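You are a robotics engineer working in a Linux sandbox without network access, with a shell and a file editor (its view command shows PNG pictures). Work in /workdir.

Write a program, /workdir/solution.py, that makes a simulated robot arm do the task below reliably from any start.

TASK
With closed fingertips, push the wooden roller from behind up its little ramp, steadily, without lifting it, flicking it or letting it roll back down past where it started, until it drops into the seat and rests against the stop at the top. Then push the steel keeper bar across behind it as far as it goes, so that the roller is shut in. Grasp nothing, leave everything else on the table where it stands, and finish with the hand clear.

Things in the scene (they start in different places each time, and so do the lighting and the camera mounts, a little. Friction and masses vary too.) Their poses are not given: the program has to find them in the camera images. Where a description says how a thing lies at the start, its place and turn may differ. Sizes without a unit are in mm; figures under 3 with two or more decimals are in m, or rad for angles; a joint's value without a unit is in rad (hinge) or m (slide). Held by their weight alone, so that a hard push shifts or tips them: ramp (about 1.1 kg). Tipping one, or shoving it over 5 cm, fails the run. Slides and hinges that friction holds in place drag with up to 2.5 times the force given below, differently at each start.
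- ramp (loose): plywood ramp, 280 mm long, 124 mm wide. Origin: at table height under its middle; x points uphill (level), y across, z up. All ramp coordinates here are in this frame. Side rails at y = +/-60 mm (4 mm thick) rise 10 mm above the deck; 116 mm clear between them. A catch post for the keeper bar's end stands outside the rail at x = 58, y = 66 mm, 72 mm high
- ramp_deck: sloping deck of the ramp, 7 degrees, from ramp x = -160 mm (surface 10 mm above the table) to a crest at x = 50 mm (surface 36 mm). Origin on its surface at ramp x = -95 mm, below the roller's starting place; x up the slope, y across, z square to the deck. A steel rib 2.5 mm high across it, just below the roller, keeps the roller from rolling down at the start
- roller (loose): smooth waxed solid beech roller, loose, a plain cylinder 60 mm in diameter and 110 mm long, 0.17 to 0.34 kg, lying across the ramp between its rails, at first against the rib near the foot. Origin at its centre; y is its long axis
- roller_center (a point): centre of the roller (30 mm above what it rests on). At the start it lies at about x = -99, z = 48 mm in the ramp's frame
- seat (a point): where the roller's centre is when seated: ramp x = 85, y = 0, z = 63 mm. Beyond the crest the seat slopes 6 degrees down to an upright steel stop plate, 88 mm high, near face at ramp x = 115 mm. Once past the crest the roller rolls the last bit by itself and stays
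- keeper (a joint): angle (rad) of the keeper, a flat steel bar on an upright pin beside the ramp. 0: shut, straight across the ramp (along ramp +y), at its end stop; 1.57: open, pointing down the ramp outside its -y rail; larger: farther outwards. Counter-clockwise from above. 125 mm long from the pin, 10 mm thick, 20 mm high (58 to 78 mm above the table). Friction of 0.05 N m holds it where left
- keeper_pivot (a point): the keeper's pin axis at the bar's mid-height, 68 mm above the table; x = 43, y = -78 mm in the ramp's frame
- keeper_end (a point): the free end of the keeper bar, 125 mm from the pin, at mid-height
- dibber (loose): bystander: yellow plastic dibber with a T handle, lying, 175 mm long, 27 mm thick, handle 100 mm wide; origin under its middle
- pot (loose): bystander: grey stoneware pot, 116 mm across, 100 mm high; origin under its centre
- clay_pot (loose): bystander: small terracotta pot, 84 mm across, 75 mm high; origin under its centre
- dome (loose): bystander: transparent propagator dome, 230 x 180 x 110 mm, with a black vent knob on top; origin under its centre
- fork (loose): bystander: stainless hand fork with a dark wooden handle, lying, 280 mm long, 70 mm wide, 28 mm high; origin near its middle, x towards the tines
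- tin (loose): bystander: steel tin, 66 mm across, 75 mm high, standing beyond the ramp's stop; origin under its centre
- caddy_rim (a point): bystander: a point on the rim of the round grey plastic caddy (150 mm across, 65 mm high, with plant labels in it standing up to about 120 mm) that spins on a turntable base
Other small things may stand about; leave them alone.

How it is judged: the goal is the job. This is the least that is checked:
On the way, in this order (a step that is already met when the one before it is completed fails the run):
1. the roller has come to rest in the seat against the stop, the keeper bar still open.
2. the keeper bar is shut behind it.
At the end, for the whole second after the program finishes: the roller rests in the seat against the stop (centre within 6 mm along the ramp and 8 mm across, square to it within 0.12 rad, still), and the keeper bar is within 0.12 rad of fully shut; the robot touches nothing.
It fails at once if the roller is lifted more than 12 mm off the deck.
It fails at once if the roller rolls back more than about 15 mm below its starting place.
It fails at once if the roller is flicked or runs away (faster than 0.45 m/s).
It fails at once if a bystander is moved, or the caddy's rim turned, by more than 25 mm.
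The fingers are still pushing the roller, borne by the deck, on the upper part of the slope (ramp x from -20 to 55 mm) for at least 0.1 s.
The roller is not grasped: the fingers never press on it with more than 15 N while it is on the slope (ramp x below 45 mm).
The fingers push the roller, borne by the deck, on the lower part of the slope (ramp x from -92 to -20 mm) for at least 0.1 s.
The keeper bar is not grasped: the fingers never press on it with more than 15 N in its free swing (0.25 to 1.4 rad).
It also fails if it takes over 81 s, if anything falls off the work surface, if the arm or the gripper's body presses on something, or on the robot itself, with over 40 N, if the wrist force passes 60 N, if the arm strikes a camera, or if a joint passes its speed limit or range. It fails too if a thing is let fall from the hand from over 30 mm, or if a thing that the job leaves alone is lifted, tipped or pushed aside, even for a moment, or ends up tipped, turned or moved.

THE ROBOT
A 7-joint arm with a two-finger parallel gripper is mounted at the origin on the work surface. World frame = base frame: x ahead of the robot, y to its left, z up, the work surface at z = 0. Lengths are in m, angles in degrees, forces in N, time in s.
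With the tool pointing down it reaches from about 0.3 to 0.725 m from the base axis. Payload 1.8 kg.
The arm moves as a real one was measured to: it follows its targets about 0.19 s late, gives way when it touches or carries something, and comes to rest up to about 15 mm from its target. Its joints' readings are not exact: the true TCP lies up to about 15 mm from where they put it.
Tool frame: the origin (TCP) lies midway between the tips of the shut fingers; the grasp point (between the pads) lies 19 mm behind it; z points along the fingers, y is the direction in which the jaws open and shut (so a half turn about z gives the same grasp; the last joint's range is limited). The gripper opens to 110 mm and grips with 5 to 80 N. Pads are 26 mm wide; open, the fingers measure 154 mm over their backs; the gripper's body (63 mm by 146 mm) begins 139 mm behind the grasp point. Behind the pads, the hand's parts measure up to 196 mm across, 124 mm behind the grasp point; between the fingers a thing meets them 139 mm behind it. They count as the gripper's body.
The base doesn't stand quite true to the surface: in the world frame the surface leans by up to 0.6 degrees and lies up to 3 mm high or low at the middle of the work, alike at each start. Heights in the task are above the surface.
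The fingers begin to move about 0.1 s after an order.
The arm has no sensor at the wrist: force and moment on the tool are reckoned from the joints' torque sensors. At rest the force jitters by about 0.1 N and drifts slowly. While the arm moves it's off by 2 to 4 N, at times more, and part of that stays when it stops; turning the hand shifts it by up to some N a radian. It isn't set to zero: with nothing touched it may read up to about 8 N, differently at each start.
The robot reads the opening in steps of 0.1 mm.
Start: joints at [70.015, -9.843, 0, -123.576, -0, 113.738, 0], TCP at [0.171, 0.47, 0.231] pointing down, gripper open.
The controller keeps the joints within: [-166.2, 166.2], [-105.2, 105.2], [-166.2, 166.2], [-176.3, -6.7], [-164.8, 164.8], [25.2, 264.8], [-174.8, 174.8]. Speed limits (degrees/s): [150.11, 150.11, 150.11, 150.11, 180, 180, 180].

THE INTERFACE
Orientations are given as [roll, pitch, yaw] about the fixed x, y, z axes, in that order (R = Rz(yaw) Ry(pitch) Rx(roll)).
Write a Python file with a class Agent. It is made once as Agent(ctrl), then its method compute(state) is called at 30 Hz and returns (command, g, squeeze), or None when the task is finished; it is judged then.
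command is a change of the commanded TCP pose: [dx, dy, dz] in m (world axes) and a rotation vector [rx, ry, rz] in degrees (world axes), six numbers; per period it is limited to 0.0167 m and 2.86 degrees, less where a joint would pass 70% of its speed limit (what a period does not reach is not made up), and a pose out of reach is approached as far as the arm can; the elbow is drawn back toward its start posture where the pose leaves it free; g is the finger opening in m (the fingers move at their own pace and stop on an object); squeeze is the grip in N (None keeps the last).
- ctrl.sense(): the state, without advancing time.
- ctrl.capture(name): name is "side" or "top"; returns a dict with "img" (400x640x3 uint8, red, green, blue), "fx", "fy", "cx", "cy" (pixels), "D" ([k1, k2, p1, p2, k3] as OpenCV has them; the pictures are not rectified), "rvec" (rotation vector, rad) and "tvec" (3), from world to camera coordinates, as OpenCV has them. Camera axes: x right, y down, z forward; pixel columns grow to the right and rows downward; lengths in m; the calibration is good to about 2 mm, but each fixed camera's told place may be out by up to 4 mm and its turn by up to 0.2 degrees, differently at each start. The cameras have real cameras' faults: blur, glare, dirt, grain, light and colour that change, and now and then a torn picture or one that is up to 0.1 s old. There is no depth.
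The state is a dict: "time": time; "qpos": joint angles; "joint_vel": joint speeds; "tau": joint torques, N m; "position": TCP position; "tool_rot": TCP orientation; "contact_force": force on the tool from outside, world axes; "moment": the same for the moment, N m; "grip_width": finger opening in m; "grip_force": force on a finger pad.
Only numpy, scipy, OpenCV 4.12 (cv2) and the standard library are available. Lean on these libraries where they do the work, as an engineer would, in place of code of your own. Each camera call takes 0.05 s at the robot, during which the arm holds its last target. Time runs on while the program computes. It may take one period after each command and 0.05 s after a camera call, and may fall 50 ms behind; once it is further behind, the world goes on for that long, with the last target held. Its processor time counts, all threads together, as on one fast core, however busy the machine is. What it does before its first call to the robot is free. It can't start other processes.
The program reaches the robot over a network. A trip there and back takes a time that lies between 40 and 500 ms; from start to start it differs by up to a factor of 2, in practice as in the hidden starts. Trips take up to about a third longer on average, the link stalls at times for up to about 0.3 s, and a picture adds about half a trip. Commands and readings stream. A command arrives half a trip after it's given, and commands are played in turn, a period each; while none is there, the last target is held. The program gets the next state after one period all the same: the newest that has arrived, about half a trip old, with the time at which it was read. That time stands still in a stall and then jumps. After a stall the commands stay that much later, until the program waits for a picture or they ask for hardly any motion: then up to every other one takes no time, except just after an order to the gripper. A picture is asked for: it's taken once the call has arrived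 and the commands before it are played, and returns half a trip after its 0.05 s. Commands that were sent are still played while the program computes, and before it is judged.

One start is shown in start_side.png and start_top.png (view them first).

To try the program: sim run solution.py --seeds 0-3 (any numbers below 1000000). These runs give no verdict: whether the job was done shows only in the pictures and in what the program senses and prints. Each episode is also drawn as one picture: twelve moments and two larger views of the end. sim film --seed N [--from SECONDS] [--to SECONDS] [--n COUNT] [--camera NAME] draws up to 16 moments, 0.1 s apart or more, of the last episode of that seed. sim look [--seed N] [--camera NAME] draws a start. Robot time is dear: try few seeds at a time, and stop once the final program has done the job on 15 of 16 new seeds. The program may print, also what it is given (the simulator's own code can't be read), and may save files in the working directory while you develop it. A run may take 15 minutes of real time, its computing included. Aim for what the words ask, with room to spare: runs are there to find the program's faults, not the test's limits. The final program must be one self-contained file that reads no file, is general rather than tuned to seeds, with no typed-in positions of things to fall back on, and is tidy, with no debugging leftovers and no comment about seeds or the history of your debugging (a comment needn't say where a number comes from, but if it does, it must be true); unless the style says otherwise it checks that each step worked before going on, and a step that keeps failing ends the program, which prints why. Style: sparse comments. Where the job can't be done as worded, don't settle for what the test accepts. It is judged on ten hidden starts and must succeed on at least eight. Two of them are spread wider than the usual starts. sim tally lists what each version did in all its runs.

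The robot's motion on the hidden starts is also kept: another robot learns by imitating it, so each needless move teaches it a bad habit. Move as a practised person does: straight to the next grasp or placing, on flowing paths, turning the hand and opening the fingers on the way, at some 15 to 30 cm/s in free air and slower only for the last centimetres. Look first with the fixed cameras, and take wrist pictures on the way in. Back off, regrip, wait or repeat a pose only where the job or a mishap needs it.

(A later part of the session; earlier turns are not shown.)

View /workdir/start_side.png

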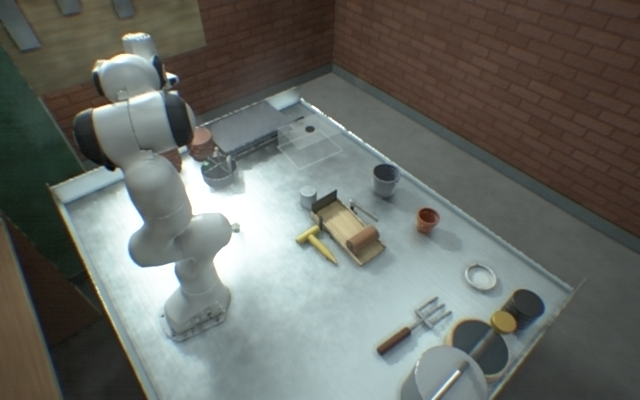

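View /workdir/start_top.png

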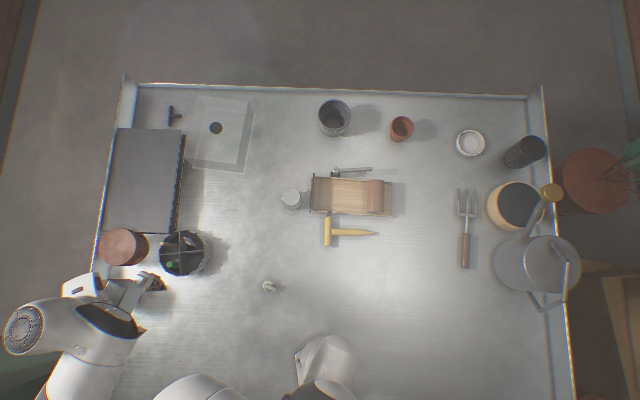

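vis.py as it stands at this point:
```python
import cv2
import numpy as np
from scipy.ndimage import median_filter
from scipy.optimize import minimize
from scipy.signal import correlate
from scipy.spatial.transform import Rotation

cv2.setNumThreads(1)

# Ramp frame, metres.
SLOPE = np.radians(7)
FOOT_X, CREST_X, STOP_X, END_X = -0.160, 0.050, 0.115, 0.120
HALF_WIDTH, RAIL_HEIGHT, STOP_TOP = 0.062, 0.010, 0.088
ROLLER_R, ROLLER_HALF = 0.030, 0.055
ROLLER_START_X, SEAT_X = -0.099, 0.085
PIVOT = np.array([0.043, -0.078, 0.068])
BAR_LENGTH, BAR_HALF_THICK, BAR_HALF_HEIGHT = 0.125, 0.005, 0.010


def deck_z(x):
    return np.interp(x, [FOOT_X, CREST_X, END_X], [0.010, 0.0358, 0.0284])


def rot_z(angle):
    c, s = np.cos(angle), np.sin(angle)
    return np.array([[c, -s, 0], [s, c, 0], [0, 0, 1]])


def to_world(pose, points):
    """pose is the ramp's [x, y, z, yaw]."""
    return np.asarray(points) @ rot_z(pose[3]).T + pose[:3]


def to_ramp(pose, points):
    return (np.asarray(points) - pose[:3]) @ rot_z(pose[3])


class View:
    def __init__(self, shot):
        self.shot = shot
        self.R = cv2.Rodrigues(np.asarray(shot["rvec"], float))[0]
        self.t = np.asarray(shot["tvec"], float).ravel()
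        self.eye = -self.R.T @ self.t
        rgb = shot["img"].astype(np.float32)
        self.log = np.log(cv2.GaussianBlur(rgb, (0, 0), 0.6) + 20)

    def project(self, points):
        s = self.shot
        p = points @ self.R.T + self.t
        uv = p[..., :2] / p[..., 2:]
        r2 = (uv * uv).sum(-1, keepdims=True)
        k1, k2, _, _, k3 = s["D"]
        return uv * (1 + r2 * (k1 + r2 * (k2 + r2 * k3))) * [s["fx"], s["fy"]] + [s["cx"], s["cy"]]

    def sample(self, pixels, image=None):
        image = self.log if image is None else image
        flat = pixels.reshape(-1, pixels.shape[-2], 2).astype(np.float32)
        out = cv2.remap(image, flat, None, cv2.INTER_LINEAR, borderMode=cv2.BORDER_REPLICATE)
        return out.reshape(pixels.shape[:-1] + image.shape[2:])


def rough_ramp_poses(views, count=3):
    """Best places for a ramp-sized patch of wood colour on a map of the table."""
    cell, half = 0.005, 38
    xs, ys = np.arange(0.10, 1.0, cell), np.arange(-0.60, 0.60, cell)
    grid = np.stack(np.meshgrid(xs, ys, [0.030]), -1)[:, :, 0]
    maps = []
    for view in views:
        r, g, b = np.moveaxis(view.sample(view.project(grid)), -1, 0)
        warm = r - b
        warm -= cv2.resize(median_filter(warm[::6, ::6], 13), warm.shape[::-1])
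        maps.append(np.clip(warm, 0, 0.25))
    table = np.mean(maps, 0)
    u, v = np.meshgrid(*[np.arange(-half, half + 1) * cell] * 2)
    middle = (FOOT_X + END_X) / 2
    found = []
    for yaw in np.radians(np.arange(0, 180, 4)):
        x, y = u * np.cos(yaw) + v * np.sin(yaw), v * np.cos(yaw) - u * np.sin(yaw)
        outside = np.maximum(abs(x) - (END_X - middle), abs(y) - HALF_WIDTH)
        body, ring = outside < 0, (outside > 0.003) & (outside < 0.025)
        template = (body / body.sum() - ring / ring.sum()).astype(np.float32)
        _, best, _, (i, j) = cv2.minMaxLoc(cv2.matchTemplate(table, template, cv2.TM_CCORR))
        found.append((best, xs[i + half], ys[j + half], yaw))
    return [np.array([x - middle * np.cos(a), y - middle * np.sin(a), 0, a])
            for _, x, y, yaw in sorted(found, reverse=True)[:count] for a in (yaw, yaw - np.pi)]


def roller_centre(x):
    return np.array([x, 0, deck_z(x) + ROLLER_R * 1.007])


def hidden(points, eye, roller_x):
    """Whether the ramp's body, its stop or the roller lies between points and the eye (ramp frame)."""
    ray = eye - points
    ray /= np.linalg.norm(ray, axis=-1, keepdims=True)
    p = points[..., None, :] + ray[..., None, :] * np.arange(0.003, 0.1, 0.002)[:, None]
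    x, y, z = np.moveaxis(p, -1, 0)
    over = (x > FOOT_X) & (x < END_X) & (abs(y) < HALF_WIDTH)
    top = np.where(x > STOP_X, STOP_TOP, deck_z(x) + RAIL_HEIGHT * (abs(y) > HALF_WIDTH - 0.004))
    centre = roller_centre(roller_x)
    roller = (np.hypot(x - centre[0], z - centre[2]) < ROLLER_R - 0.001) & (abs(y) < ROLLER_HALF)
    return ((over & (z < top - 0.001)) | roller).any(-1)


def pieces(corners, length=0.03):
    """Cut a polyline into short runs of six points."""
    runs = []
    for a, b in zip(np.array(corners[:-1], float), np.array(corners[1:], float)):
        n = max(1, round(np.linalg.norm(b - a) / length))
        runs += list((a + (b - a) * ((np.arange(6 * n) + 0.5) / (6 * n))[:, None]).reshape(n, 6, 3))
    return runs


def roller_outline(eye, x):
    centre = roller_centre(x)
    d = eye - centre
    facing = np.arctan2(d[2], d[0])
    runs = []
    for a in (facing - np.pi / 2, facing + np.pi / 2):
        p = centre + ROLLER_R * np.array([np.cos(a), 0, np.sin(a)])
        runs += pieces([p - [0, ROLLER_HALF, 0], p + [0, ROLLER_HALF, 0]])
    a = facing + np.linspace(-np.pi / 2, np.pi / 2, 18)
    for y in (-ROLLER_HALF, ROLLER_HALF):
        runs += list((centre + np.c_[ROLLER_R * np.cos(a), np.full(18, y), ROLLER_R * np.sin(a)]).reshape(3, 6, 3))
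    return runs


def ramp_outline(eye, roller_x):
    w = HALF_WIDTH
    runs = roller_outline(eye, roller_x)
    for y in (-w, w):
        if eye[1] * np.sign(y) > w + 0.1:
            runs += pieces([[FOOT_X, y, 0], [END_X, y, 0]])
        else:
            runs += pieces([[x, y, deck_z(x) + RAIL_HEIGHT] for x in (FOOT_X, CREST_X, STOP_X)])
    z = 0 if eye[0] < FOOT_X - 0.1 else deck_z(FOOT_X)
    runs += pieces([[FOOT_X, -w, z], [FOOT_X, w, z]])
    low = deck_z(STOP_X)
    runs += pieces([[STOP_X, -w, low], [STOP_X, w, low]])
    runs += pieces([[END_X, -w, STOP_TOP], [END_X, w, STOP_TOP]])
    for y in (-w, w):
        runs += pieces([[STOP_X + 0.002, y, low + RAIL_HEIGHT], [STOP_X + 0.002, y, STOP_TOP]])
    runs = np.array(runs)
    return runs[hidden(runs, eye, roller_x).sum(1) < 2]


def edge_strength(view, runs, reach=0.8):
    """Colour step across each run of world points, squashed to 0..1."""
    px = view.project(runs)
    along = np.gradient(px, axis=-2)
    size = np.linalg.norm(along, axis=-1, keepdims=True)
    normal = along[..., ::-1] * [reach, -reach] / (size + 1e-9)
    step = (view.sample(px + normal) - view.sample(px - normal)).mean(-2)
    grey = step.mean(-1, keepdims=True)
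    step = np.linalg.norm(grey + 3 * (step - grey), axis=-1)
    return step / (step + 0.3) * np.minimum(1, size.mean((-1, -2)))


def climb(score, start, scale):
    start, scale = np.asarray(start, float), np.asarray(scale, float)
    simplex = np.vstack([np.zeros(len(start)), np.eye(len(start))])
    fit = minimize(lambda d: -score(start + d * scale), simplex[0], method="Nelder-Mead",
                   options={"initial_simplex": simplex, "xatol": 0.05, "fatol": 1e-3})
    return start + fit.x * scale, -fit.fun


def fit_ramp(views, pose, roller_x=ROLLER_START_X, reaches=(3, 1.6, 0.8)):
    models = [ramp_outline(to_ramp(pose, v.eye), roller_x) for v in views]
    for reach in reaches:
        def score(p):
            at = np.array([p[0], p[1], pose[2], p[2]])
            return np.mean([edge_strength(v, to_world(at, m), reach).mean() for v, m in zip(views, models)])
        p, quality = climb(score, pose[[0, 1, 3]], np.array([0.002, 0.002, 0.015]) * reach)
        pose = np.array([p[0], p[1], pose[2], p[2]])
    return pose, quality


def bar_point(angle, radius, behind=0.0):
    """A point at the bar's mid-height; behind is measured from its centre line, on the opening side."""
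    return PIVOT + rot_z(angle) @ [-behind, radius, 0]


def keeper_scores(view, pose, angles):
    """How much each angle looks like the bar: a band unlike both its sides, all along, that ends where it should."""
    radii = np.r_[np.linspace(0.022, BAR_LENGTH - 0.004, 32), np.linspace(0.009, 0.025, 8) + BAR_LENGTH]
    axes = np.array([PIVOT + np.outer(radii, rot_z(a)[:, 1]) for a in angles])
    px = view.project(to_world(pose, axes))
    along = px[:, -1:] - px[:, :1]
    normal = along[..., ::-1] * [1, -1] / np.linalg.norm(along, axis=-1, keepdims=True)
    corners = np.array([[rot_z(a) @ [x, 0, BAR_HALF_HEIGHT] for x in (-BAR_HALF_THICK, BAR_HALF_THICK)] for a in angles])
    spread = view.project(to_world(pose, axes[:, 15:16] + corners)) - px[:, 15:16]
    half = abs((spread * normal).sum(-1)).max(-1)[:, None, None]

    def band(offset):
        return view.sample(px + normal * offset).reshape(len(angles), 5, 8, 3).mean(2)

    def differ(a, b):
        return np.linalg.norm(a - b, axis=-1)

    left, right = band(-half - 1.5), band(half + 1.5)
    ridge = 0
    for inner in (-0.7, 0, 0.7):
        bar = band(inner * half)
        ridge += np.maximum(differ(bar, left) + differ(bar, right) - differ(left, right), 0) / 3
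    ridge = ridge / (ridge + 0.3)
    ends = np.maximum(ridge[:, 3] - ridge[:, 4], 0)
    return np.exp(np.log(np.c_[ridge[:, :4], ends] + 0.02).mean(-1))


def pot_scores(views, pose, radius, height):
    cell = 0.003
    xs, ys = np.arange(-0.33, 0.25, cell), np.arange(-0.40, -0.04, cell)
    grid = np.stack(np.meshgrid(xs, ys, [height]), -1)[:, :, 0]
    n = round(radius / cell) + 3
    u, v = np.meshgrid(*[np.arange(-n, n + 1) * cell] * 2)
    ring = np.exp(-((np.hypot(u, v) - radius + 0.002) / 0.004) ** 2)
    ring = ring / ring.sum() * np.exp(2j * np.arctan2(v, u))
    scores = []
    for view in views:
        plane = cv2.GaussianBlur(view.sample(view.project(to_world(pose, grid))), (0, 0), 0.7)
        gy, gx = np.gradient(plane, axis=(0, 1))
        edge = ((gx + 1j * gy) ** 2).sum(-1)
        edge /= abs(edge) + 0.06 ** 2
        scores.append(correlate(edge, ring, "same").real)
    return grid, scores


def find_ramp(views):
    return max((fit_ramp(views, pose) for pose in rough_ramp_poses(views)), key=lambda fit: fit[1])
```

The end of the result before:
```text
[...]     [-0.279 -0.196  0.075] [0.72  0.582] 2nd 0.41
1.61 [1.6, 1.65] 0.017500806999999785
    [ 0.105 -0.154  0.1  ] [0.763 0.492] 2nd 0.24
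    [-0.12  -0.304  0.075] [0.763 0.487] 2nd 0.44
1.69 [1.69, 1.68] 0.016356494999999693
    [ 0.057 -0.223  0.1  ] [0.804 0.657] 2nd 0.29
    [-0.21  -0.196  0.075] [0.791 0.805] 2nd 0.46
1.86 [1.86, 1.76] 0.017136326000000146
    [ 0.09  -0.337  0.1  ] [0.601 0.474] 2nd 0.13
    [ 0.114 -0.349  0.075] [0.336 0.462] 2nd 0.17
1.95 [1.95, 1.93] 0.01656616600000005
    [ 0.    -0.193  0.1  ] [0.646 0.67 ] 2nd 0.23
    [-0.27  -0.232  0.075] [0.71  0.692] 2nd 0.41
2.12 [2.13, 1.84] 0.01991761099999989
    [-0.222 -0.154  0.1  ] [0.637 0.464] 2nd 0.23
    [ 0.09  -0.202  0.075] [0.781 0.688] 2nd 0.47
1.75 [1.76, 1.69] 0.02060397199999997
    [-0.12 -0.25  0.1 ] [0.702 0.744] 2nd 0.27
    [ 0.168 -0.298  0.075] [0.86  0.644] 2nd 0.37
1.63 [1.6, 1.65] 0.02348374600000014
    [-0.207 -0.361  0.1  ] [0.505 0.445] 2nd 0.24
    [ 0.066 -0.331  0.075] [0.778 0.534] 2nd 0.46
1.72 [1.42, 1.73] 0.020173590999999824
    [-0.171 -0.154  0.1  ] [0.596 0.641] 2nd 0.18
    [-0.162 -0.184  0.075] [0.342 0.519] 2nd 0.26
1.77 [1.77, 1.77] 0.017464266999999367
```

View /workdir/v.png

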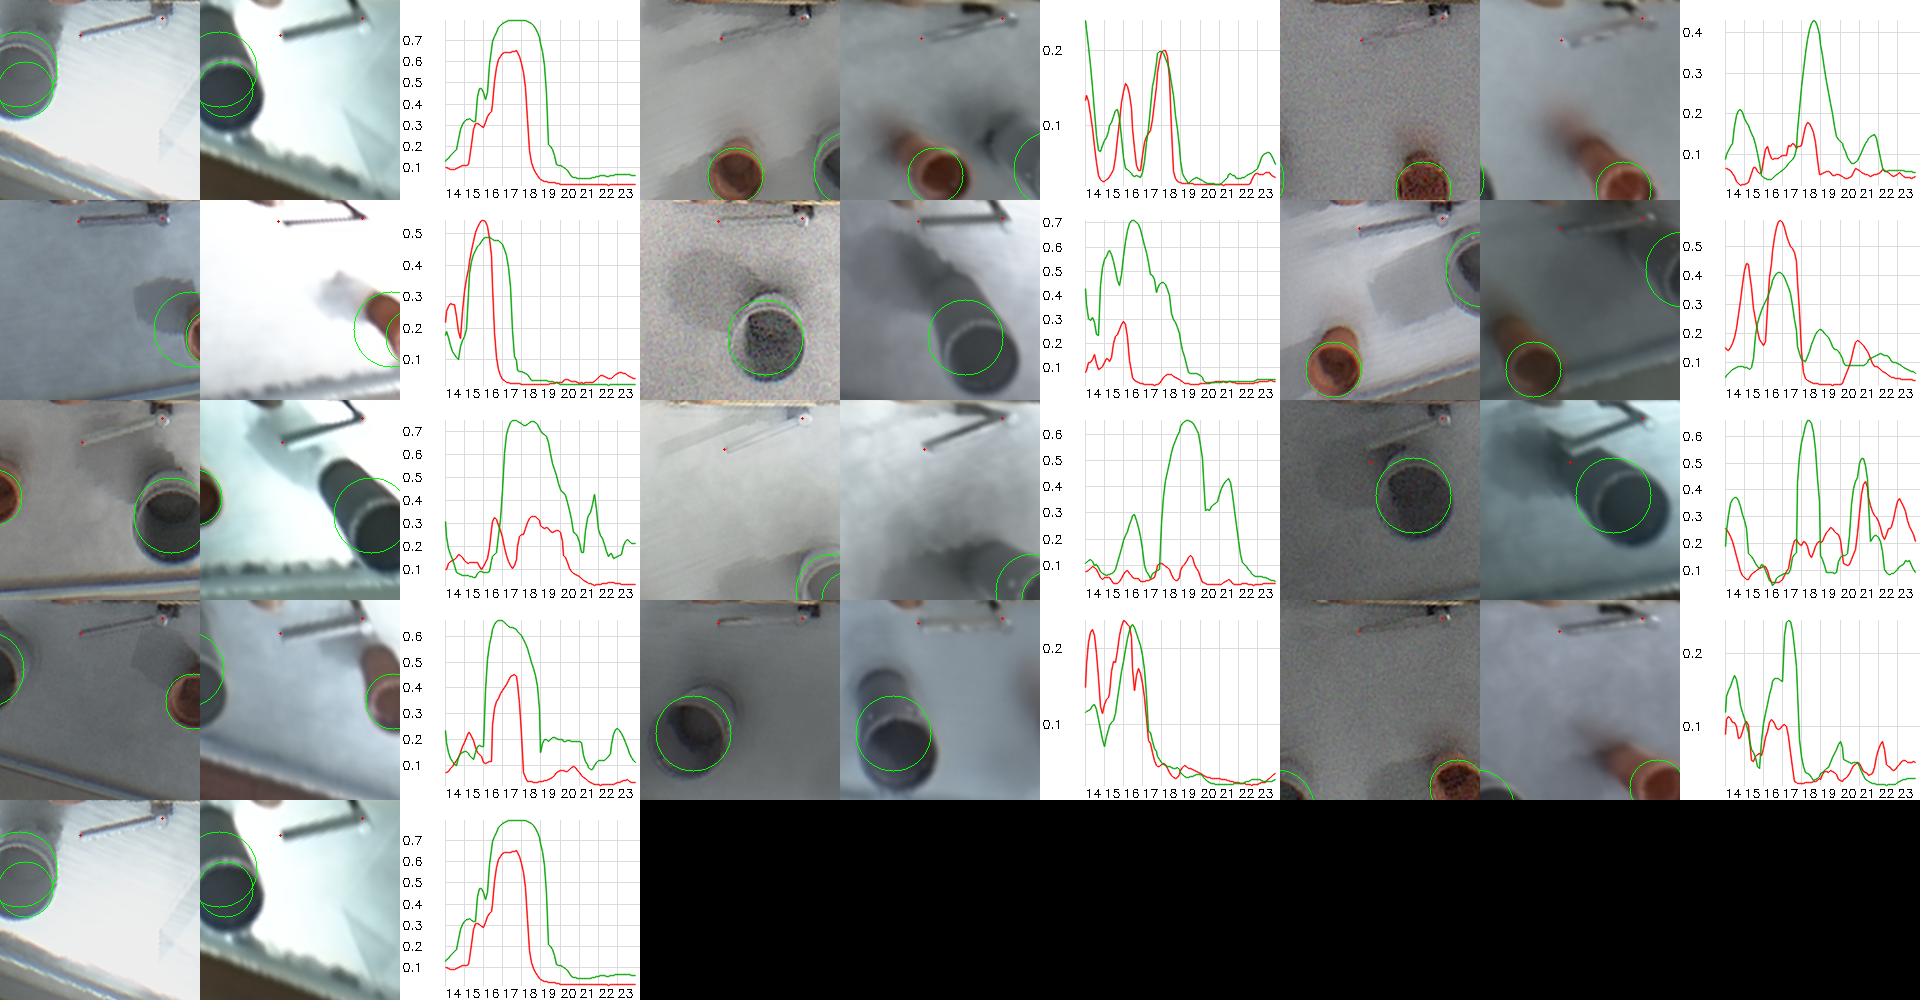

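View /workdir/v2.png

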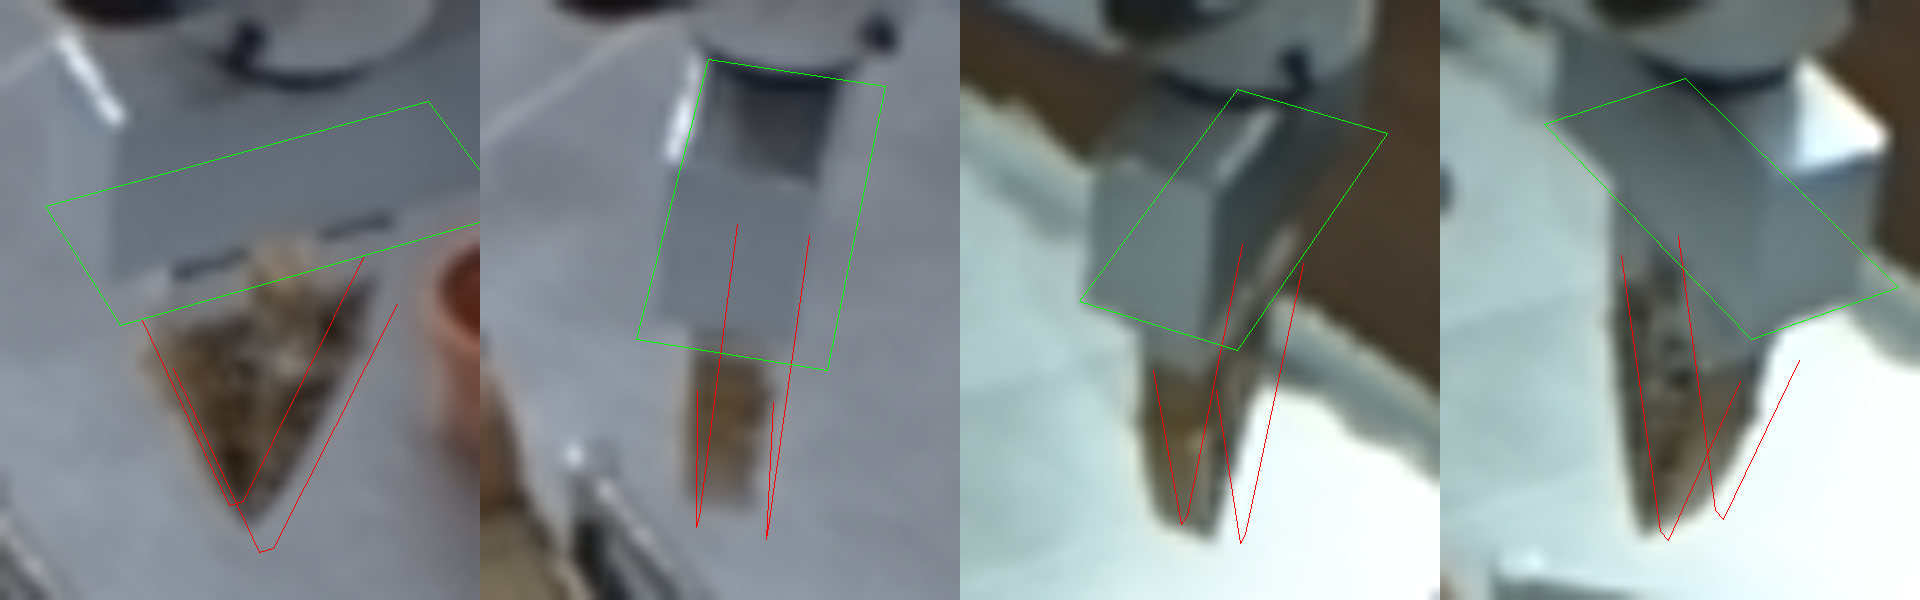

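```bash
cd /workdir; cat > solution.py <<'E'
"""Push the roller up its ramp into the seat, then shut the keeper bar behind it.

The ramp, the bar and the pots are found in the fixed cameras. The moment on the wrist tells
when the fingers meet the roller and the bar's end stop. Lengths are in m, angles in rad.
"""
from collections import deque

import cv2
import numpy as np
from scipy.interpolate import BPoly
from scipy.ndimage import gaussian_filter1d, median_filter
from scipy.optimize import minimize
from scipy.signal import correlate
from scipy.spatial.transform import Rotation

cv2.setNumThreads(1)

# Geometry in the ramp's frame.
FOOT_X, CREST_X, STOP_X, END_X = -0.160, 0.050, 0.115, 0.120
HALF_WIDTH, RAIL_HEIGHT, STOP_TOP = 0.062, 0.010, 0.088
ROLLER_R, ROLLER_HALF = 0.030, 0.055
ROLLER_START_X, SEAT_X = -0.099, 0.085
PIVOT = np.array([0.043, -0.078, 0.068])
BAR_LENGTH, BAR_HALF_THICK, BAR_HALF_HEIGHT = 0.125, 0.005, 0.010
POTS = ((0.058, 0.100), (0.042, 0.075))  # rim radius, height

# The shut fingers are a wedge; its flat side faces uphill.
FINGER_HALF_WIDTH, TIP_HALF_THICK, WEDGE_ANGLE = 0.013, 0.003, np.radians(20)
LEAN = np.radians(15)  # away from the pots beside the keeper; also adds reach
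PUSH_HEIGHT = 0.020  # fingertips over the deck
SWEEP_Z, SWEEP_RADIUS = 0.056, 0.095

PERIOD = 1 / 30
AIR_SPEED, PUSH_SPEED, SWEEP_SPEED, TOUCH_SPEED, CREEP_SPEED = 0.29, 0.07, 0.13, 0.04, 0.015
ACCELERATION = 0.5
TOUCH_MOMENT, STOP_MOMENT, JAM_MOMENT = 0.18, 0.4, 2.0  # N m; about 0.25 per N at the fingertips
LANDING_FORCE = 5.0
TRIES = 3


class Failure(Exception):
    pass


def deck_z(x):
    return np.interp(x, [FOOT_X, CREST_X, END_X], [0.010, 0.0358, 0.0284])


def roller_centre(x):
    return np.array([x, 0, deck_z(x) + ROLLER_R])


def rot_z(angle):
    c, s = np.cos(angle), np.sin(angle)
    return np.array([[c, -s, 0], [s, c, 0], [0, 0, 1]])


def bar_point(angle, radius, behind=0.0):
    """A point at the bar's mid-height, `behind` its centre line on the side it opens to."""
    return PIVOT + rot_z(angle) @ [-behind, radius, 0]


def to_world(pose, points):
    """pose is the ramp's [x, y, yaw]."""
    return np.asarray(points) @ rot_z(pose[2]).T + [pose[0], pose[1], 0]


def to_ramp(pose, points):
    return (np.asarray(points) - [pose[0], pose[1], 0]) @ rot_z(pose[2])


# ---------------------------------------------------------------- seeing

class View:
    """One picture, in log colour so that steps do not depend on the exposure."""

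    def __init__(self, shot):
        self.shot = shot
        self.R = cv2.Rodrigues(np.asarray(shot["rvec"], float))[0]
        self.t = np.asarray(shot["tvec"], float).ravel()
        self.eye = -self.R.T @ self.t
        self.colour = np.log(cv2.GaussianBlur(shot["img"].astype(np.float32), (0, 0), 0.6) + 20)

    def project(self, points):
        s = self.shot
        K = np.array([[s["fx"], 0, s["cx"]], [0, s["fy"], s["cy"]], [0, 0, 1]])
        pixels, _ = cv2.projectPoints(points.reshape(-1, 3), self.R, self.t, K, np.asarray(s["D"], float))
        return pixels.reshape(points.shape[:-1] + (2,))

    def sample(self, pixels):
        rows = pixels.reshape(-1, pixels.shape[-2], 2).astype(np.float32)
        colours = cv2.remap(self.colour, rows, None, cv2.INTER_LINEAR, borderMode=cv2.BORDER_REPLICATE)
        return colours.reshape(pixels.shape[:-1] + (3,))

    def edge_strength(self, runs, reach=0.8):
        """The colour step across each run of world points, squashed to 0..1."""
        px = self.project(runs)
        along = np.gradient(px, axis=-2)
        size = np.linalg.norm(along, axis=-1, keepdims=True)
        normal = along[..., ::-1] * [reach, -reach] / (size + 1e-9)
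        step = (self.sample(px + normal) - self.sample(px - normal)).mean(-2)
        grey = step.mean(-1, keepdims=True)
        step = np.linalg.norm(grey + 3 * (step - grey), axis=-1)
        return step / (step + 0.3) * np.minimum(1, size.mean((-1, -2)))


def level_grid(xs, ys, z):
    return np.stack(np.meshgrid(xs, ys, [z]), -1)[:, :, 0]


def cut_into_runs(corners):
    """Sample a polyline as runs of six points, each about 30 mm long."""
    runs = []
    for a, b in zip(np.array(corners[:-1]), np.array(corners[1:])):
        n = max(1, round(np.linalg.norm(b - a) / 0.03))
        runs += list((a + np.outer((np.arange(6 * n) + 0.5) / (6 * n), b - a)).reshape(n, 6, 3))
    return runs


def roller_outline(eye, x):
    centre = roller_centre(x)
    facing = np.arctan2(eye[2] - centre[2], eye[0] - x)
    a = facing + np.linspace(-np.pi / 2, np.pi / 2, 18)
    arc = centre + ROLLER_R * np.c_[np.cos(a), 0 * a, np.sin(a)]
    half = np.array([0, ROLLER_HALF, 0])
    sides = [run for p in arc[[0, -1]] for run in cut_into_runs([p - half, p + half])]
    return sides + list(np.reshape([arc - half, arc + half], (6, 6, 3)))


def hidden(points, eye, roller_x):
    """Whether the ramp or the roller lies between each point and the eye."""
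    ray = eye - points
    ray /= np.linalg.norm(ray, axis=-1, keepdims=True)
    x, y, z = np.moveaxis(points[..., None, :] + ray[..., None, :] * np.arange(0.003, 0.1, 0.002)[:, None], -1, 0)
    top = np.where(x > STOP_X, STOP_TOP, deck_z(x) + RAIL_HEIGHT * (abs(y) > HALF_WIDTH - 0.004))
    in_ramp = (x > FOOT_X) & (x < END_X) & (abs(y) < HALF_WIDTH) & (z < top - 0.001)
    in_roller = (np.hypot(x - roller_x, z - roller_centre(roller_x)[2]) < ROLLER_R - 0.001) & (abs(y) < ROLLER_HALF)
    return (in_ramp | in_roller).any(-1)


def ramp_outline(eye, roller_x):
    """The edges of the ramp and the roller that can be seen from the eye."""
    w, seat_z = HALF_WIDTH, deck_z(STOP_X)
    foot_z = 0 if eye[0] < FOOT_X - 0.1 else deck_z(FOOT_X)
    lines = [[[x, -w, z], [x, w, z]] for x, z in ((FOOT_X, foot_z), (STOP_X, seat_z), (END_X, STOP_TOP))]
    for y in (-w, w):
        lines.append([[STOP_X + 0.002, y, z] for z in (seat_z + RAIL_HEIGHT, STOP_TOP)])
        if eye[1] * np.sign(y) > w + 0.1:
            lines.append([[FOOT_X, y, 0], [END_X, y, 0]])
        else:
            lines.append([[x, y, deck_z(x) + RAIL_HEIGHT] for x in (FOOT_X, CREST_X, STOP_X)])
    runs = np.array(roller_outline(eye, roller_x) + [run for line in lines for run in cut_into_runs(line)])
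    return runs[hidden(runs, eye, roller_x).sum(1) < 2]


def rough_ramp_poses(views):
    """The best poses for a ramp-sized patch of wood colour on a map of the table, both ways round."""
    cell, half = 0.005, 38
    xs, ys = np.arange(0.10, 1.0, cell), np.arange(-0.60, 0.60, cell)
    table = 0
    for view in views:
        colour = view.sample(view.project(level_grid(xs, ys, 0.030)))
        warm = colour[..., 0] - colour[..., 2]
        table += np.clip(warm - cv2.resize(median_filter(warm[::6, ::6], 13), warm.shape[::-1]), 0, 0.25)
    u, v = np.meshgrid(*[np.arange(-half, half + 1) * cell] * 2)
    middle = (FOOT_X + END_X) / 2
    found = []
    for yaw in np.radians(np.arange(0, 180, 4)):
        x, y = u * np.cos(yaw) + v * np.sin(yaw), v * np.cos(yaw) - u * np.sin(yaw)
        outside = np.maximum(abs(x) - (END_X - middle), abs(y) - HALF_WIDTH)
        body, ring = outside < 0, (outside > 0.003) & (outside < 0.025)
        template = (body / body.sum() - ring / ring.sum()).astype(np.float32)
        _, best, _, (i, j) = cv2.minMaxLoc(cv2.matchTemplate(table, template, cv2.TM_CCORR))
        found.append((best, xs[i + half], ys[j + half], yaw))
    return [np.array([x - middle * np.cos(a), y - middle * np.sin(a), a])
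            for _, x, y, yaw in sorted(found, reverse=True)[:2] for a in (yaw, yaw - np.pi)]


def fit_ramp(views, pose, roller_x=ROLLER_START_X, reaches=(3, 1.6, 0.8)):
    """Move the ramp's outline onto the edges in the pictures, coarse to fine. Returns pose and quality."""
    outlines = [ramp_outline(to_ramp(pose, view.eye), roller_x) for view in views]
    options = {"initial_simplex": np.vstack([np.zeros(3), np.eye(3)]), "xatol": 0.1, "fatol": 1e-3}
    for reach in reaches:
        scale = np.array([0.002, 0.002, 0.015]) * reach

        def cost(change):
            return -np.mean([view.edge_strength(to_world(pose + change * scale, outline), reach).mean()
                             for view, outline in zip(views, outlines)])

        fit = minimize(cost, np.zeros(3), method="Nelder-Mead", options=options)
        pose = pose + fit.x * scale
    return pose, -fit.fun


def find_ramp(views):
    """The ramp's pose as each camera sees it, or None if the cameras do not agree on one."""
    pose, _ = max((fit_ramp(views, guess) for guess in rough_ramp_poses(views)), key=lambda fit: fit[1])
    poses, qualities = zip(*[fit_ramp([view], pose, reaches=(1.6, 0.8)) for view in views])
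    agree = np.all(np.ptp(poses, axis=0) < [0.02, 0.02, 0.07])
    return poses if agree and min(qualities) > 0.2 and np.mean(qualities) > 0.28 else None


def find_roller(view, pose):
    eye = to_ramp(pose, view.eye)
    xs = np.arange(ROLLER_START_X - 0.02, SEAT_X + 0.006, 0.002)
    outlines = np.array([roller_outline(eye, x) for x in xs])
    return xs[view.edge_strength(to_world(pose, outlines), 1.2).mean(-1).argmax()]


def keeper_scores(view, pose, angles):
    """How much each angle looks like the bar: a band unlike both its sides that ends where it should."""
    radii = np.r_[np.linspace(0.022, BAR_LENGTH - 0.004, 32), BAR_LENGTH + np.linspace(0.009, 0.025, 8)]
    turns = np.array([rot_z(a) for a in angles])
    axes = PIVOT + radii[:, None] * turns[:, None, :, 1]
    px = view.project(to_world(pose, axes))
    along = px[:, -1:] - px[:, :1]
    normal = along[..., ::-1] * [1, -1] / np.linalg.norm(along, axis=-1, keepdims=True)
    corners = np.array([[x, 0, BAR_HALF_HEIGHT] for x in (-BAR_HALF_THICK, BAR_HALF_THICK)]) @ turns.transpose(0, 2, 1)
    spread = view.project(to_world(pose, axes[:, 15:16] + corners)) - px[:, 15:16]
    half = abs((spread * normal).sum(-1)).max(-1)[:, None, None]

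    def band(offset):
        return view.sample(px + normal * offset).reshape(len(angles), 5, 8, 3).mean(2)

    def differ(a, b):
        return np.linalg.norm(a - b, axis=-1)

    left, right = band(-half - 1.5), band(half + 1.5)
    bars = np.array([band(k * half) for k in (-0.7, 0, 0.7)])
    ridge = (differ(bars, left) + differ(bars, right) - differ(left, right)).mean(0)
    ridge = ridge / (ridge + 0.3)
    ends = np.maximum(ridge[:, 3] - ridge[:, 4], 0)
    return gaussian_filter1d(np.exp(np.log(np.c_[ridge[:, :4], ends] + 0.02).mean(-1)), 2.5)


def find_open_keeper(views, poses):
    angles = np.arange(1.45, 2.3, 0.01)
    score = np.prod([keeper_scores(view, pose, angles) for view, pose in zip(views, poses)], 0)
    # Shadows and pot rims far out can look like the bar, so angles near "open" are preferred.
    return angles[(score * np.exp(-(np.maximum(angles - 1.9, 0) / 0.2) ** 2)).argmax()]


def find_pots(views, poses):
    """Centre, radius and height of each pot whose rim shows on the keeper's side of the ramp."""
    cell, pots = 0.003, []
    for radius, height in POTS:
        grid = level_grid(np.arange(-0.33, 0.25, cell), np.arange(-0.40, -0.04, cell), height)
        n = round(radius / cell) + 3
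        u, v = np.meshgrid(*[np.arange(-n, n + 1) * cell] * 2)
        ring = np.exp(-((np.hypot(u, v) - radius + 0.002) / 0.004) ** 2)
        ring = ring / ring.sum() * np.exp(2j * np.arctan2(v, u))
        score = 0
        for view, pose in zip(views, poses):
            plane = cv2.GaussianBlur(view.sample(view.project(to_world(pose, grid))), (0, 0), 0.7)
            gy, gx = np.gradient(plane, axis=(0, 1))
            edge = ((gx + 1j * gy) ** 2).sum(-1)  # doubled angle: either polarity counts
            score += correlate(edge / (abs(edge) + 0.06 ** 2), ring, "same").real / len(views)
        if score.max() > 0.35:
            pots.append((grid.reshape(-1, 3)[score.argmax()], radius, height))
    return pots


# ---------------------------------------------------------------- planning

def curve(*controls):
    return BPoly(np.array(controls, float)[:, None], [0, 1])(np.linspace(0, 1, 100))


def at_height(point, z):
    return np.array([point[0], point[1], z])


def over_deck(x):
    return np.array([x, 0, deck_z(min(x, CREST_X)) + PUSH_HEIGHT])


def timed(path, speed, first, last):
    """One point of the path per period, going from the first speed through `speed` to the last."""
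    s = np.r_[0, np.cumsum(np.linalg.norm(np.diff(path, axis=0), axis=1))]
    v = np.sqrt(np.minimum(first ** 2 + 2 * ACCELERATION * s, last ** 2 + 2 * ACCELERATION * (s[-1] - s)))
    v = np.minimum(v, speed)
    t = np.r_[0, np.cumsum(np.diff(s) * 2 / (v[1:] + v[:-1] + 1e-9))]
    ticks = np.linspace(0, t[-1], max(1, round(t[-1] / PERIOD)) + 1)[1:]
    return np.array([np.interp(ticks, t, axis) for axis in path.T]).T


def pot_clearance(point, pots):
    """Room between the pots' rims and the fingers with their tips down at the point."""
    room = np.inf
    for centre, radius, height in pots:
        rise = height - SWEEP_Z
        low = point[:2] - [FINGER_HALF_WIDTH, TIP_HALF_THICK + rise * np.tan(WEDGE_ANGLE - LEAN)]
        high = point[:2] + [FINGER_HALF_WIDTH, TIP_HALF_THICK + rise * np.tan(WEDGE_ANGLE + LEAN)]
        room = min(room, np.linalg.norm(centre[:2] - np.clip(centre[:2], low, high)) - radius)
    return room


def keeper_entry(angle, pots):
    """Where to put the fingertips down behind the bar, and the room left there to the bar."""
    depth = BAR_HALF_THICK + TIP_HALF_THICK * abs(np.sin(angle)) + FINGER_HALF_WIDTH * abs(np.cos(angle))
    choices = []
    for radius in np.arange(0.060, 0.116, 0.005):
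        for gap in np.arange(0.006, 0.027, 0.002):
            point = at_height(bar_point(angle, radius, depth + gap), SWEEP_Z)
            room = min(gap, pot_clearance(point, pots) - 0.006)
            choices.append((room - 0.02 * abs(radius - SWEEP_RADIUS), point, gap))
    return max(choices, key=lambda choice: choice[0])[1:]


def sweep_path(start, end):
    """An arc about the keeper's pin that soon takes the end's radius."""
    (r0, a0), (r1, a1) = [(np.hypot(x, y), np.arctan2(-x, y) % (2 * np.pi)) for x, y, _ in (start - PIVOT, end - PIVOT)]
    u = np.linspace(0, 1, 100)
    radii = r1 + (r0 - r1) * (1 - u) ** 3
    return np.array([at_height(bar_point(a, r), SWEEP_Z) for a, r in zip(a0 + (a1 - a0) * u, radii)])


def hand_turn(state, pose):
    """The shortest turn to the pushing orientation that the last joint allows, as a rotation vector."""
    now = Rotation.from_euler("xyz", state["tool_rot"], degrees=True)
    lean = Rotation.from_rotvec(-LEAN * rot_z(pose[2])[:, 0])
    bearing = np.arctan2(pose[1], pose[0])
    yaws = [yaw for yaw in pose[2] + np.pi * np.arange(-2, 3) if abs(yaw - bearing) < np.radians(145)]
    turns = [(lean * Rotation.from_euler("xyz", [np.pi, 0, yaw]) * now.inv()).as_rotvec() for yaw in yaws]
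    return min(turns, key=np.linalg.norm)


# ---------------------------------------------------------------- acting

class Agent:
    def __init__(self, ctrl):
        self.ctrl = ctrl
        self.steps = self.job()
        self.state = None
        self.pose = None
        self.readings = []  # fingertip position, uphill load and upward force, in the ramp's frame
        self.setpoints = deque(maxlen=7)  # the commanded point is their mean, which rounds corners
        self.offset = 0.0  # how much further uphill the fingers read than they are

    def compute(self, state):
        fresh = self.state is None or state["time"] > self.state["time"]
        self.state = state
        if self.pose is not None and fresh:
            load = state["moment"] @ rot_z(self.pose[2])[:, 1]
            self.readings.append([*self.tip(), load, state["contact_force"][2]])
        try:
            return next(self.steps, None)
        except Failure as failure:
            print("Stopped:", failure)
            return None

    def tip(self):
        return to_ramp(self.pose, self.state["position"])

    def recent(self, count):
        """Median load and upward force over the last readings."""
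        return np.median(self.readings[-count:], axis=0)[3:]

    def here(self):
        return self.setpoints[-1]

    def halt(self):
        self.setpoints.extend([np.mean(self.setpoints, axis=0)] * self.setpoints.maxlen)

    def command(self, point, turn=np.zeros(3)):
        change = (point - self.setpoints[0]) / self.setpoints.maxlen
        self.setpoints.append(point)
        return [*rot_z(self.pose[2]) @ change, *np.degrees(turn)], 0.0, 20.0

    def move(self, path, speed, first=0.0, last=0.0, turn=np.zeros(3), until=lambda: False):
        """Follow a path in the ramp's frame. Halts and returns True as soon as `until` holds."""
        points = timed(path, speed, first, last)
        shares = np.diff(0.5 - 0.5 * np.cos(np.pi * np.minimum(np.linspace(0, 1.25, len(points) + 1), 1)))
        for point, share in zip(points, shares):
            if until():
                self.halt()
                return True
            yield self.command(point, turn * share)
        return False

    def hold(self, seconds, until=lambda: False):
        for _ in range(round(seconds / PERIOD)):
            if until():
                return True
            yield self.command(self.here())
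        return False

    def job(self):
        angle, pots = self.survey()
        yield from self.reach_roller()
        yield from self.push_roller()
        for attempt in range(TRIES):
            yield from self.get_behind_keeper(angle, pots)
            if attempt == 0:
                yield from self.check_roller()
            yield from self.push_keeper()
            yield from self.lift_clear()
            angle = yield from self.check_keeper()
            if angle < 0.08:
                print("Done: the roller is seated and the keeper is shut.")
                return
        raise Failure(f"the keeper is still open by {angle:.2f} rad")

    def survey(self):
        for _ in range(TRIES + 2):
            views = [View(self.ctrl.capture(name)) for name in ("top", "side")]
            poses = find_ramp(views)
            if poses is not None:
                break
        else:
            raise Failure("the ramp cannot be found in the pictures")
        self.pose = np.average(poses, axis=0, weights=[0.6, 0.4])
        self.side_pose = poses[1]
        self.setpoints.extend([self.tip()] * self.setpoints.maxlen)
        return find_open_keeper(views, poses), find_pots(views, poses)

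    def reach_roller(self):
        start, behind = self.here(), over_deck(ROLLER_START_X - ROLLER_R - FINGER_HALF_WIDTH - 0.022)
        above = behind + [-0.012, 0, 0.050]
        path = np.vstack([curve(start, at_height((start + above) / 2, 0.24), above + [0, 0, 0.14], above),
                          curve(above, above - [0, 0, 0.030], behind + [-0.012, 0, 0], behind)[1:]])
        yield from self.move(path, AIR_SPEED, last=TOUCH_SPEED, turn=hand_turn(self.state, self.pose))

    def push_roller(self):
        reach = ROLLER_R + FINGER_HALF_WIDTH
        touch_x, crest_x = ROLLER_START_X - reach, CREST_X - reach
        mark, (free_load, _) = len(self.readings), self.recent(8)

        def push_to(x, speed, first, last):
            path = np.array([over_deck(x) for x in np.linspace(self.here()[0], x, 50)])
            if (yield from self.move(path, speed, first, last, until=lambda: self.recent(5)[0] > free_load + JAM_MOMENT)):
                raise Failure("the roller jams on the slope")

        yield from push_to(touch_x + 0.012, TOUCH_SPEED, TOUCH_SPEED, TOUCH_SPEED)
        yield from push_to(crest_x - 0.015, PUSH_SPEED, TOUCH_SPEED, PUSH_SPEED)
        self.offset = self.touch_offset(np.array(self.readings[mark:]), touch_x)
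        yield from push_to(crest_x + self.offset + 0.020, 0.75 * PUSH_SPEED, PUSH_SPEED, TOUCH_SPEED)
        for _ in range(TRIES):
            if (yield from self.hold(0.7, until=lambda: self.tip()[0] > crest_x + self.offset + 0.008)):
                return
            yield from push_to(self.here()[0] + 0.005, TOUCH_SPEED, 0, 0)
        raise Failure("the fingers do not get the roller over the crest")

    @staticmethod
    def touch_offset(readings, expected_x):
        """Where the load first jumped, relative to where the roller was expected; 0 if it was not felt."""
        x, _, z, load, _ = readings.T
        for i in range(6, len(x) - 1):
            near = abs(x[i] - expected_x) < 0.02 and z[i] < roller_centre(x[i])[2] + 0.01
            rise = load[i:i + 2] - np.median(load[i - 6:i])
            if near and rise[0] > TOUCH_MOMENT and rise[1] > TOUCH_MOMENT / 2:
                return np.clip((x[i - 1] + x[i]) / 2 - expected_x, -0.014, 0.014)
        return 0.0

    def get_behind_keeper(self, angle, pots):
        entry, gap = keeper_entry(angle, pots)
        entry[0] += self.offset
        speed = AIR_SPEED if gap > 0.02 else TOUCH_SPEED
        bar_top = PIVOT[2] + BAR_HALF_HEIGHT
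        for _ in range(TRIES):
            start, above = self.here(), at_height(entry, bar_top + 0.015)
            hop = curve(start, at_height(start + 0.2 * (entry - start), 0.125), at_height(entry, 0.145), above)
            yield from self.move(hop, 0.2, last=min(speed, 0.12))
            _, free_force = self.recent(10)

            def landed():
                return self.recent(3)[1] > free_force + LANDING_FORCE

            if not (yield from self.move(curve(above, entry), speed, first=min(speed, 0.12), until=landed)):
                yield from self.hold(0.7, until=lambda: landed() or self.tip()[2] < bar_top - 0.012)
                if not landed():
                    return
            entry = entry - 0.007 * rot_z(angle)[:, 0]
        raise Failure("the fingers cannot get down behind the keeper")

    def push_keeper(self):
        shut = at_height(bar_point(0, SWEEP_RADIUS, BAR_HALF_THICK + FINGER_HALF_WIDTH - self.offset), SWEEP_Z)
        near = shut - [0.008, 0, 0]
        yield from self.move(sweep_path(self.here(), near), SWEEP_SPEED, last=CREEP_SPEED)
        yield from self.move(curve(near, shut + [0.014, 0, 0]), CREEP_SPEED, CREEP_SPEED)
        yield from self.hold(0.6)

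    def lift_clear(self):
        start = self.here()
        yield from self.move(curve(start, start + [-0.035, 0, 0], start + [-0.030, 0, 0.03], start + [-0.030, 0, 0.13]), 0.25)
        if not (yield from self.hold(1.5, until=lambda: self.tip()[2] > start[2] + 0.11)):
            raise Failure("the hand does not come clear")

    def look(self):
        """A side picture, and the ramp's pose in it, taken to have the roller seated."""
        view = View(self.ctrl.capture("side"))
        return view, fit_ramp([view], self.side_pose, SEAT_X, reaches=(1.6, 0.8))[0]

    def check_roller(self):
        for _ in range(TRIES):
            x = find_roller(View(self.ctrl.capture("side")), self.side_pose)
            if abs(x - SEAT_X) < 0.008:
                return
            yield from self.hold(0.2)
        raise Failure(f"the roller is not in its seat but at x = {x:.3f} m")

    def check_keeper(self):
        yield from self.hold(0.1)
        view, pose = self.look()
        angles = np.arange(-0.1, 2.1, 0.01)
        return min(angles[keeper_scores(view, pose, angles).argmax()], 0)
E
cat > dev_tail.py <<'E'


import pickle, time
_Base = Agent
class _Ctrl:
    def __init__(s, c): s.c=c; s.caps=[]
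    def sense(s): return s.c.sense()
    def capture(s, n):
        r=s.c.capture(n); s.caps.append((n,r,dict(s.c.sense()))); return r
class Agent(_Base):
    def __init__(s, ctrl):
        super().__init__(_Ctrl(ctrl)); s.log=[]; s.last=None
    def compute(s, st):
        r=super().compute(st)
        g=s.steps.gi_yieldfrom; ph=g.gi_code.co_name if g else ''
        if s.pose is not None: s.log.append((dict(st),np.mean(s.setpoints,0),ph))
        if r is None:
            n=len(s.ctrl.caps); s.ctrl.capture('side'); s.ctrl.capture('top')
            f='/workdir/data/r_%d.pkl'%int(time.time()*1000)
            print(f[-10:],'pose',s.pose.round(3),'offset %.1f'%(s.offset*1e3),'pics',n,'t %.1f'%st['time'])
            pickle.dump(dict(log=s.log,caps=s.ctrl.caps,pose=s.pose,side=s.side_pose,offset=s.offset),open(f,'wb'))
        return r
E
cat > t5.py <<'E'
import pickle,glob,time
from solution import *
np.set_printoptions(precision=3,suppress=True,linewidth=160)
for f in sorted(glob.glob('data/g_*')):
    t=time.process_time()
    V=[View(c) for n,c in pickle.load(open(f,'rb'))['caps'][:2]]
    ps=find_ramp(V);a=find_open_keeper(V,ps);pots=find_pots(V,ps);e,g=keeper_entry(a,pots)
    print(ps[0],ps[1]-ps[0],'a %.2f'%a,e,'gap %.3f pot %.3f'%(g,pot_clearance(e,pots)),'roller %.3f'%find_roller(V[1],ps[1]),'%.2fs'%(time.process_time()-t))
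for f in sorted(glob.glob('data/e_*')):
    C=pickle.load(open(f,'rb'))['caps'];ps=find_ramp([View(c[2]) for c in C[:2]])
    print([(c[0],round(find_roller(View(c[2]),ps[1]),3)) for c in C if c[1]=='side'])
E
python3 t5.py
```

```text
[0.583 0.117 1.938] [-0.002 -0.009 -0.007] a 1.75 [-0.044 -0.131  0.056] gap 0.026 pot 0.055 roller -0.099 0.26s
[ 0.477 -0.029  1.17 ] [-0.008 -0.006 -0.012] a 1.80 [-0.041 -0.135  0.056] gap 0.026 pot 0.131 roller -0.101 0.23s
[0.458 0.06  1.463] [-0.001  0.001 -0.001] a 1.84 [-0.039 -0.139  0.056] gap 0.026 pot 0.152 roller -0.101 0.23s
[0.573 0.049 1.389] [-0.003 -0.003 -0.002] a 1.60 [-0.051 -0.115  0.056] gap 0.026 pot 0.167 roller -0.111 0.25s
[ 0.503 -0.009  1.786] [-0.013 -0.003 -0.005] a 1.60 [-0.051 -0.115  0.056] gap 0.026 pot 0.080 roller -0.097 0.26s
[ 0.602 -0.094  1.28 ] [0.005 0.    0.006] a 1.69 [-0.047 -0.125  0.056] gap 0.026 pot 0.083 roller -0.101 0.27s
[ 0.583 -0.001  1.507] [-0.004 -0.004  0.007] a 1.86 [-0.037 -0.141  0.056] gap 0.026 pot 0.055 roller -0.099 0.25s
[0.457 0.097 1.185] [0.007 0.    0.013] a 1.94 [-0.032 -0.148  0.056] gap 0.026 pot 0.156 roller -0.101 0.27s
[0.572 0.063 1.371] [-0.012 -0.006 -0.006] a 1.82 [-0.063 -0.127  0.056] gap 0.010 pot 0.017 roller 0.091 0.25s
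[ 0.583 -0.097  1.855] [-0.004 -0.007  0.008] a 1.74 [-0.045 -0.13   0.056] gap 0.026 pot 0.096 roller -0.097 0.27s
[ 0.524 -0.174  1.684] [-0.002 -0.001  0.008] a 1.63 [-0.05  -0.118  0.056] gap 0.026 pot 0.079 roller -0.099 0.25s
[('start', np.float64(-0.101)), ('hover', np.float64(-0.099)), ('low', np.float64(-0.119)), ('top', np.float64(0.063)), ('keeper', np.float64(0.089)), ('turned', np.float64(0.089))]
[('start', np.float64(-0.099)), ('hover', np.float64(-0.099)), ('low', np.float64(-0.099)), ('top', np.float64(0.085)), ('keeper', np.float64(0.085)), ('turned', np.float64(0.085))]
```

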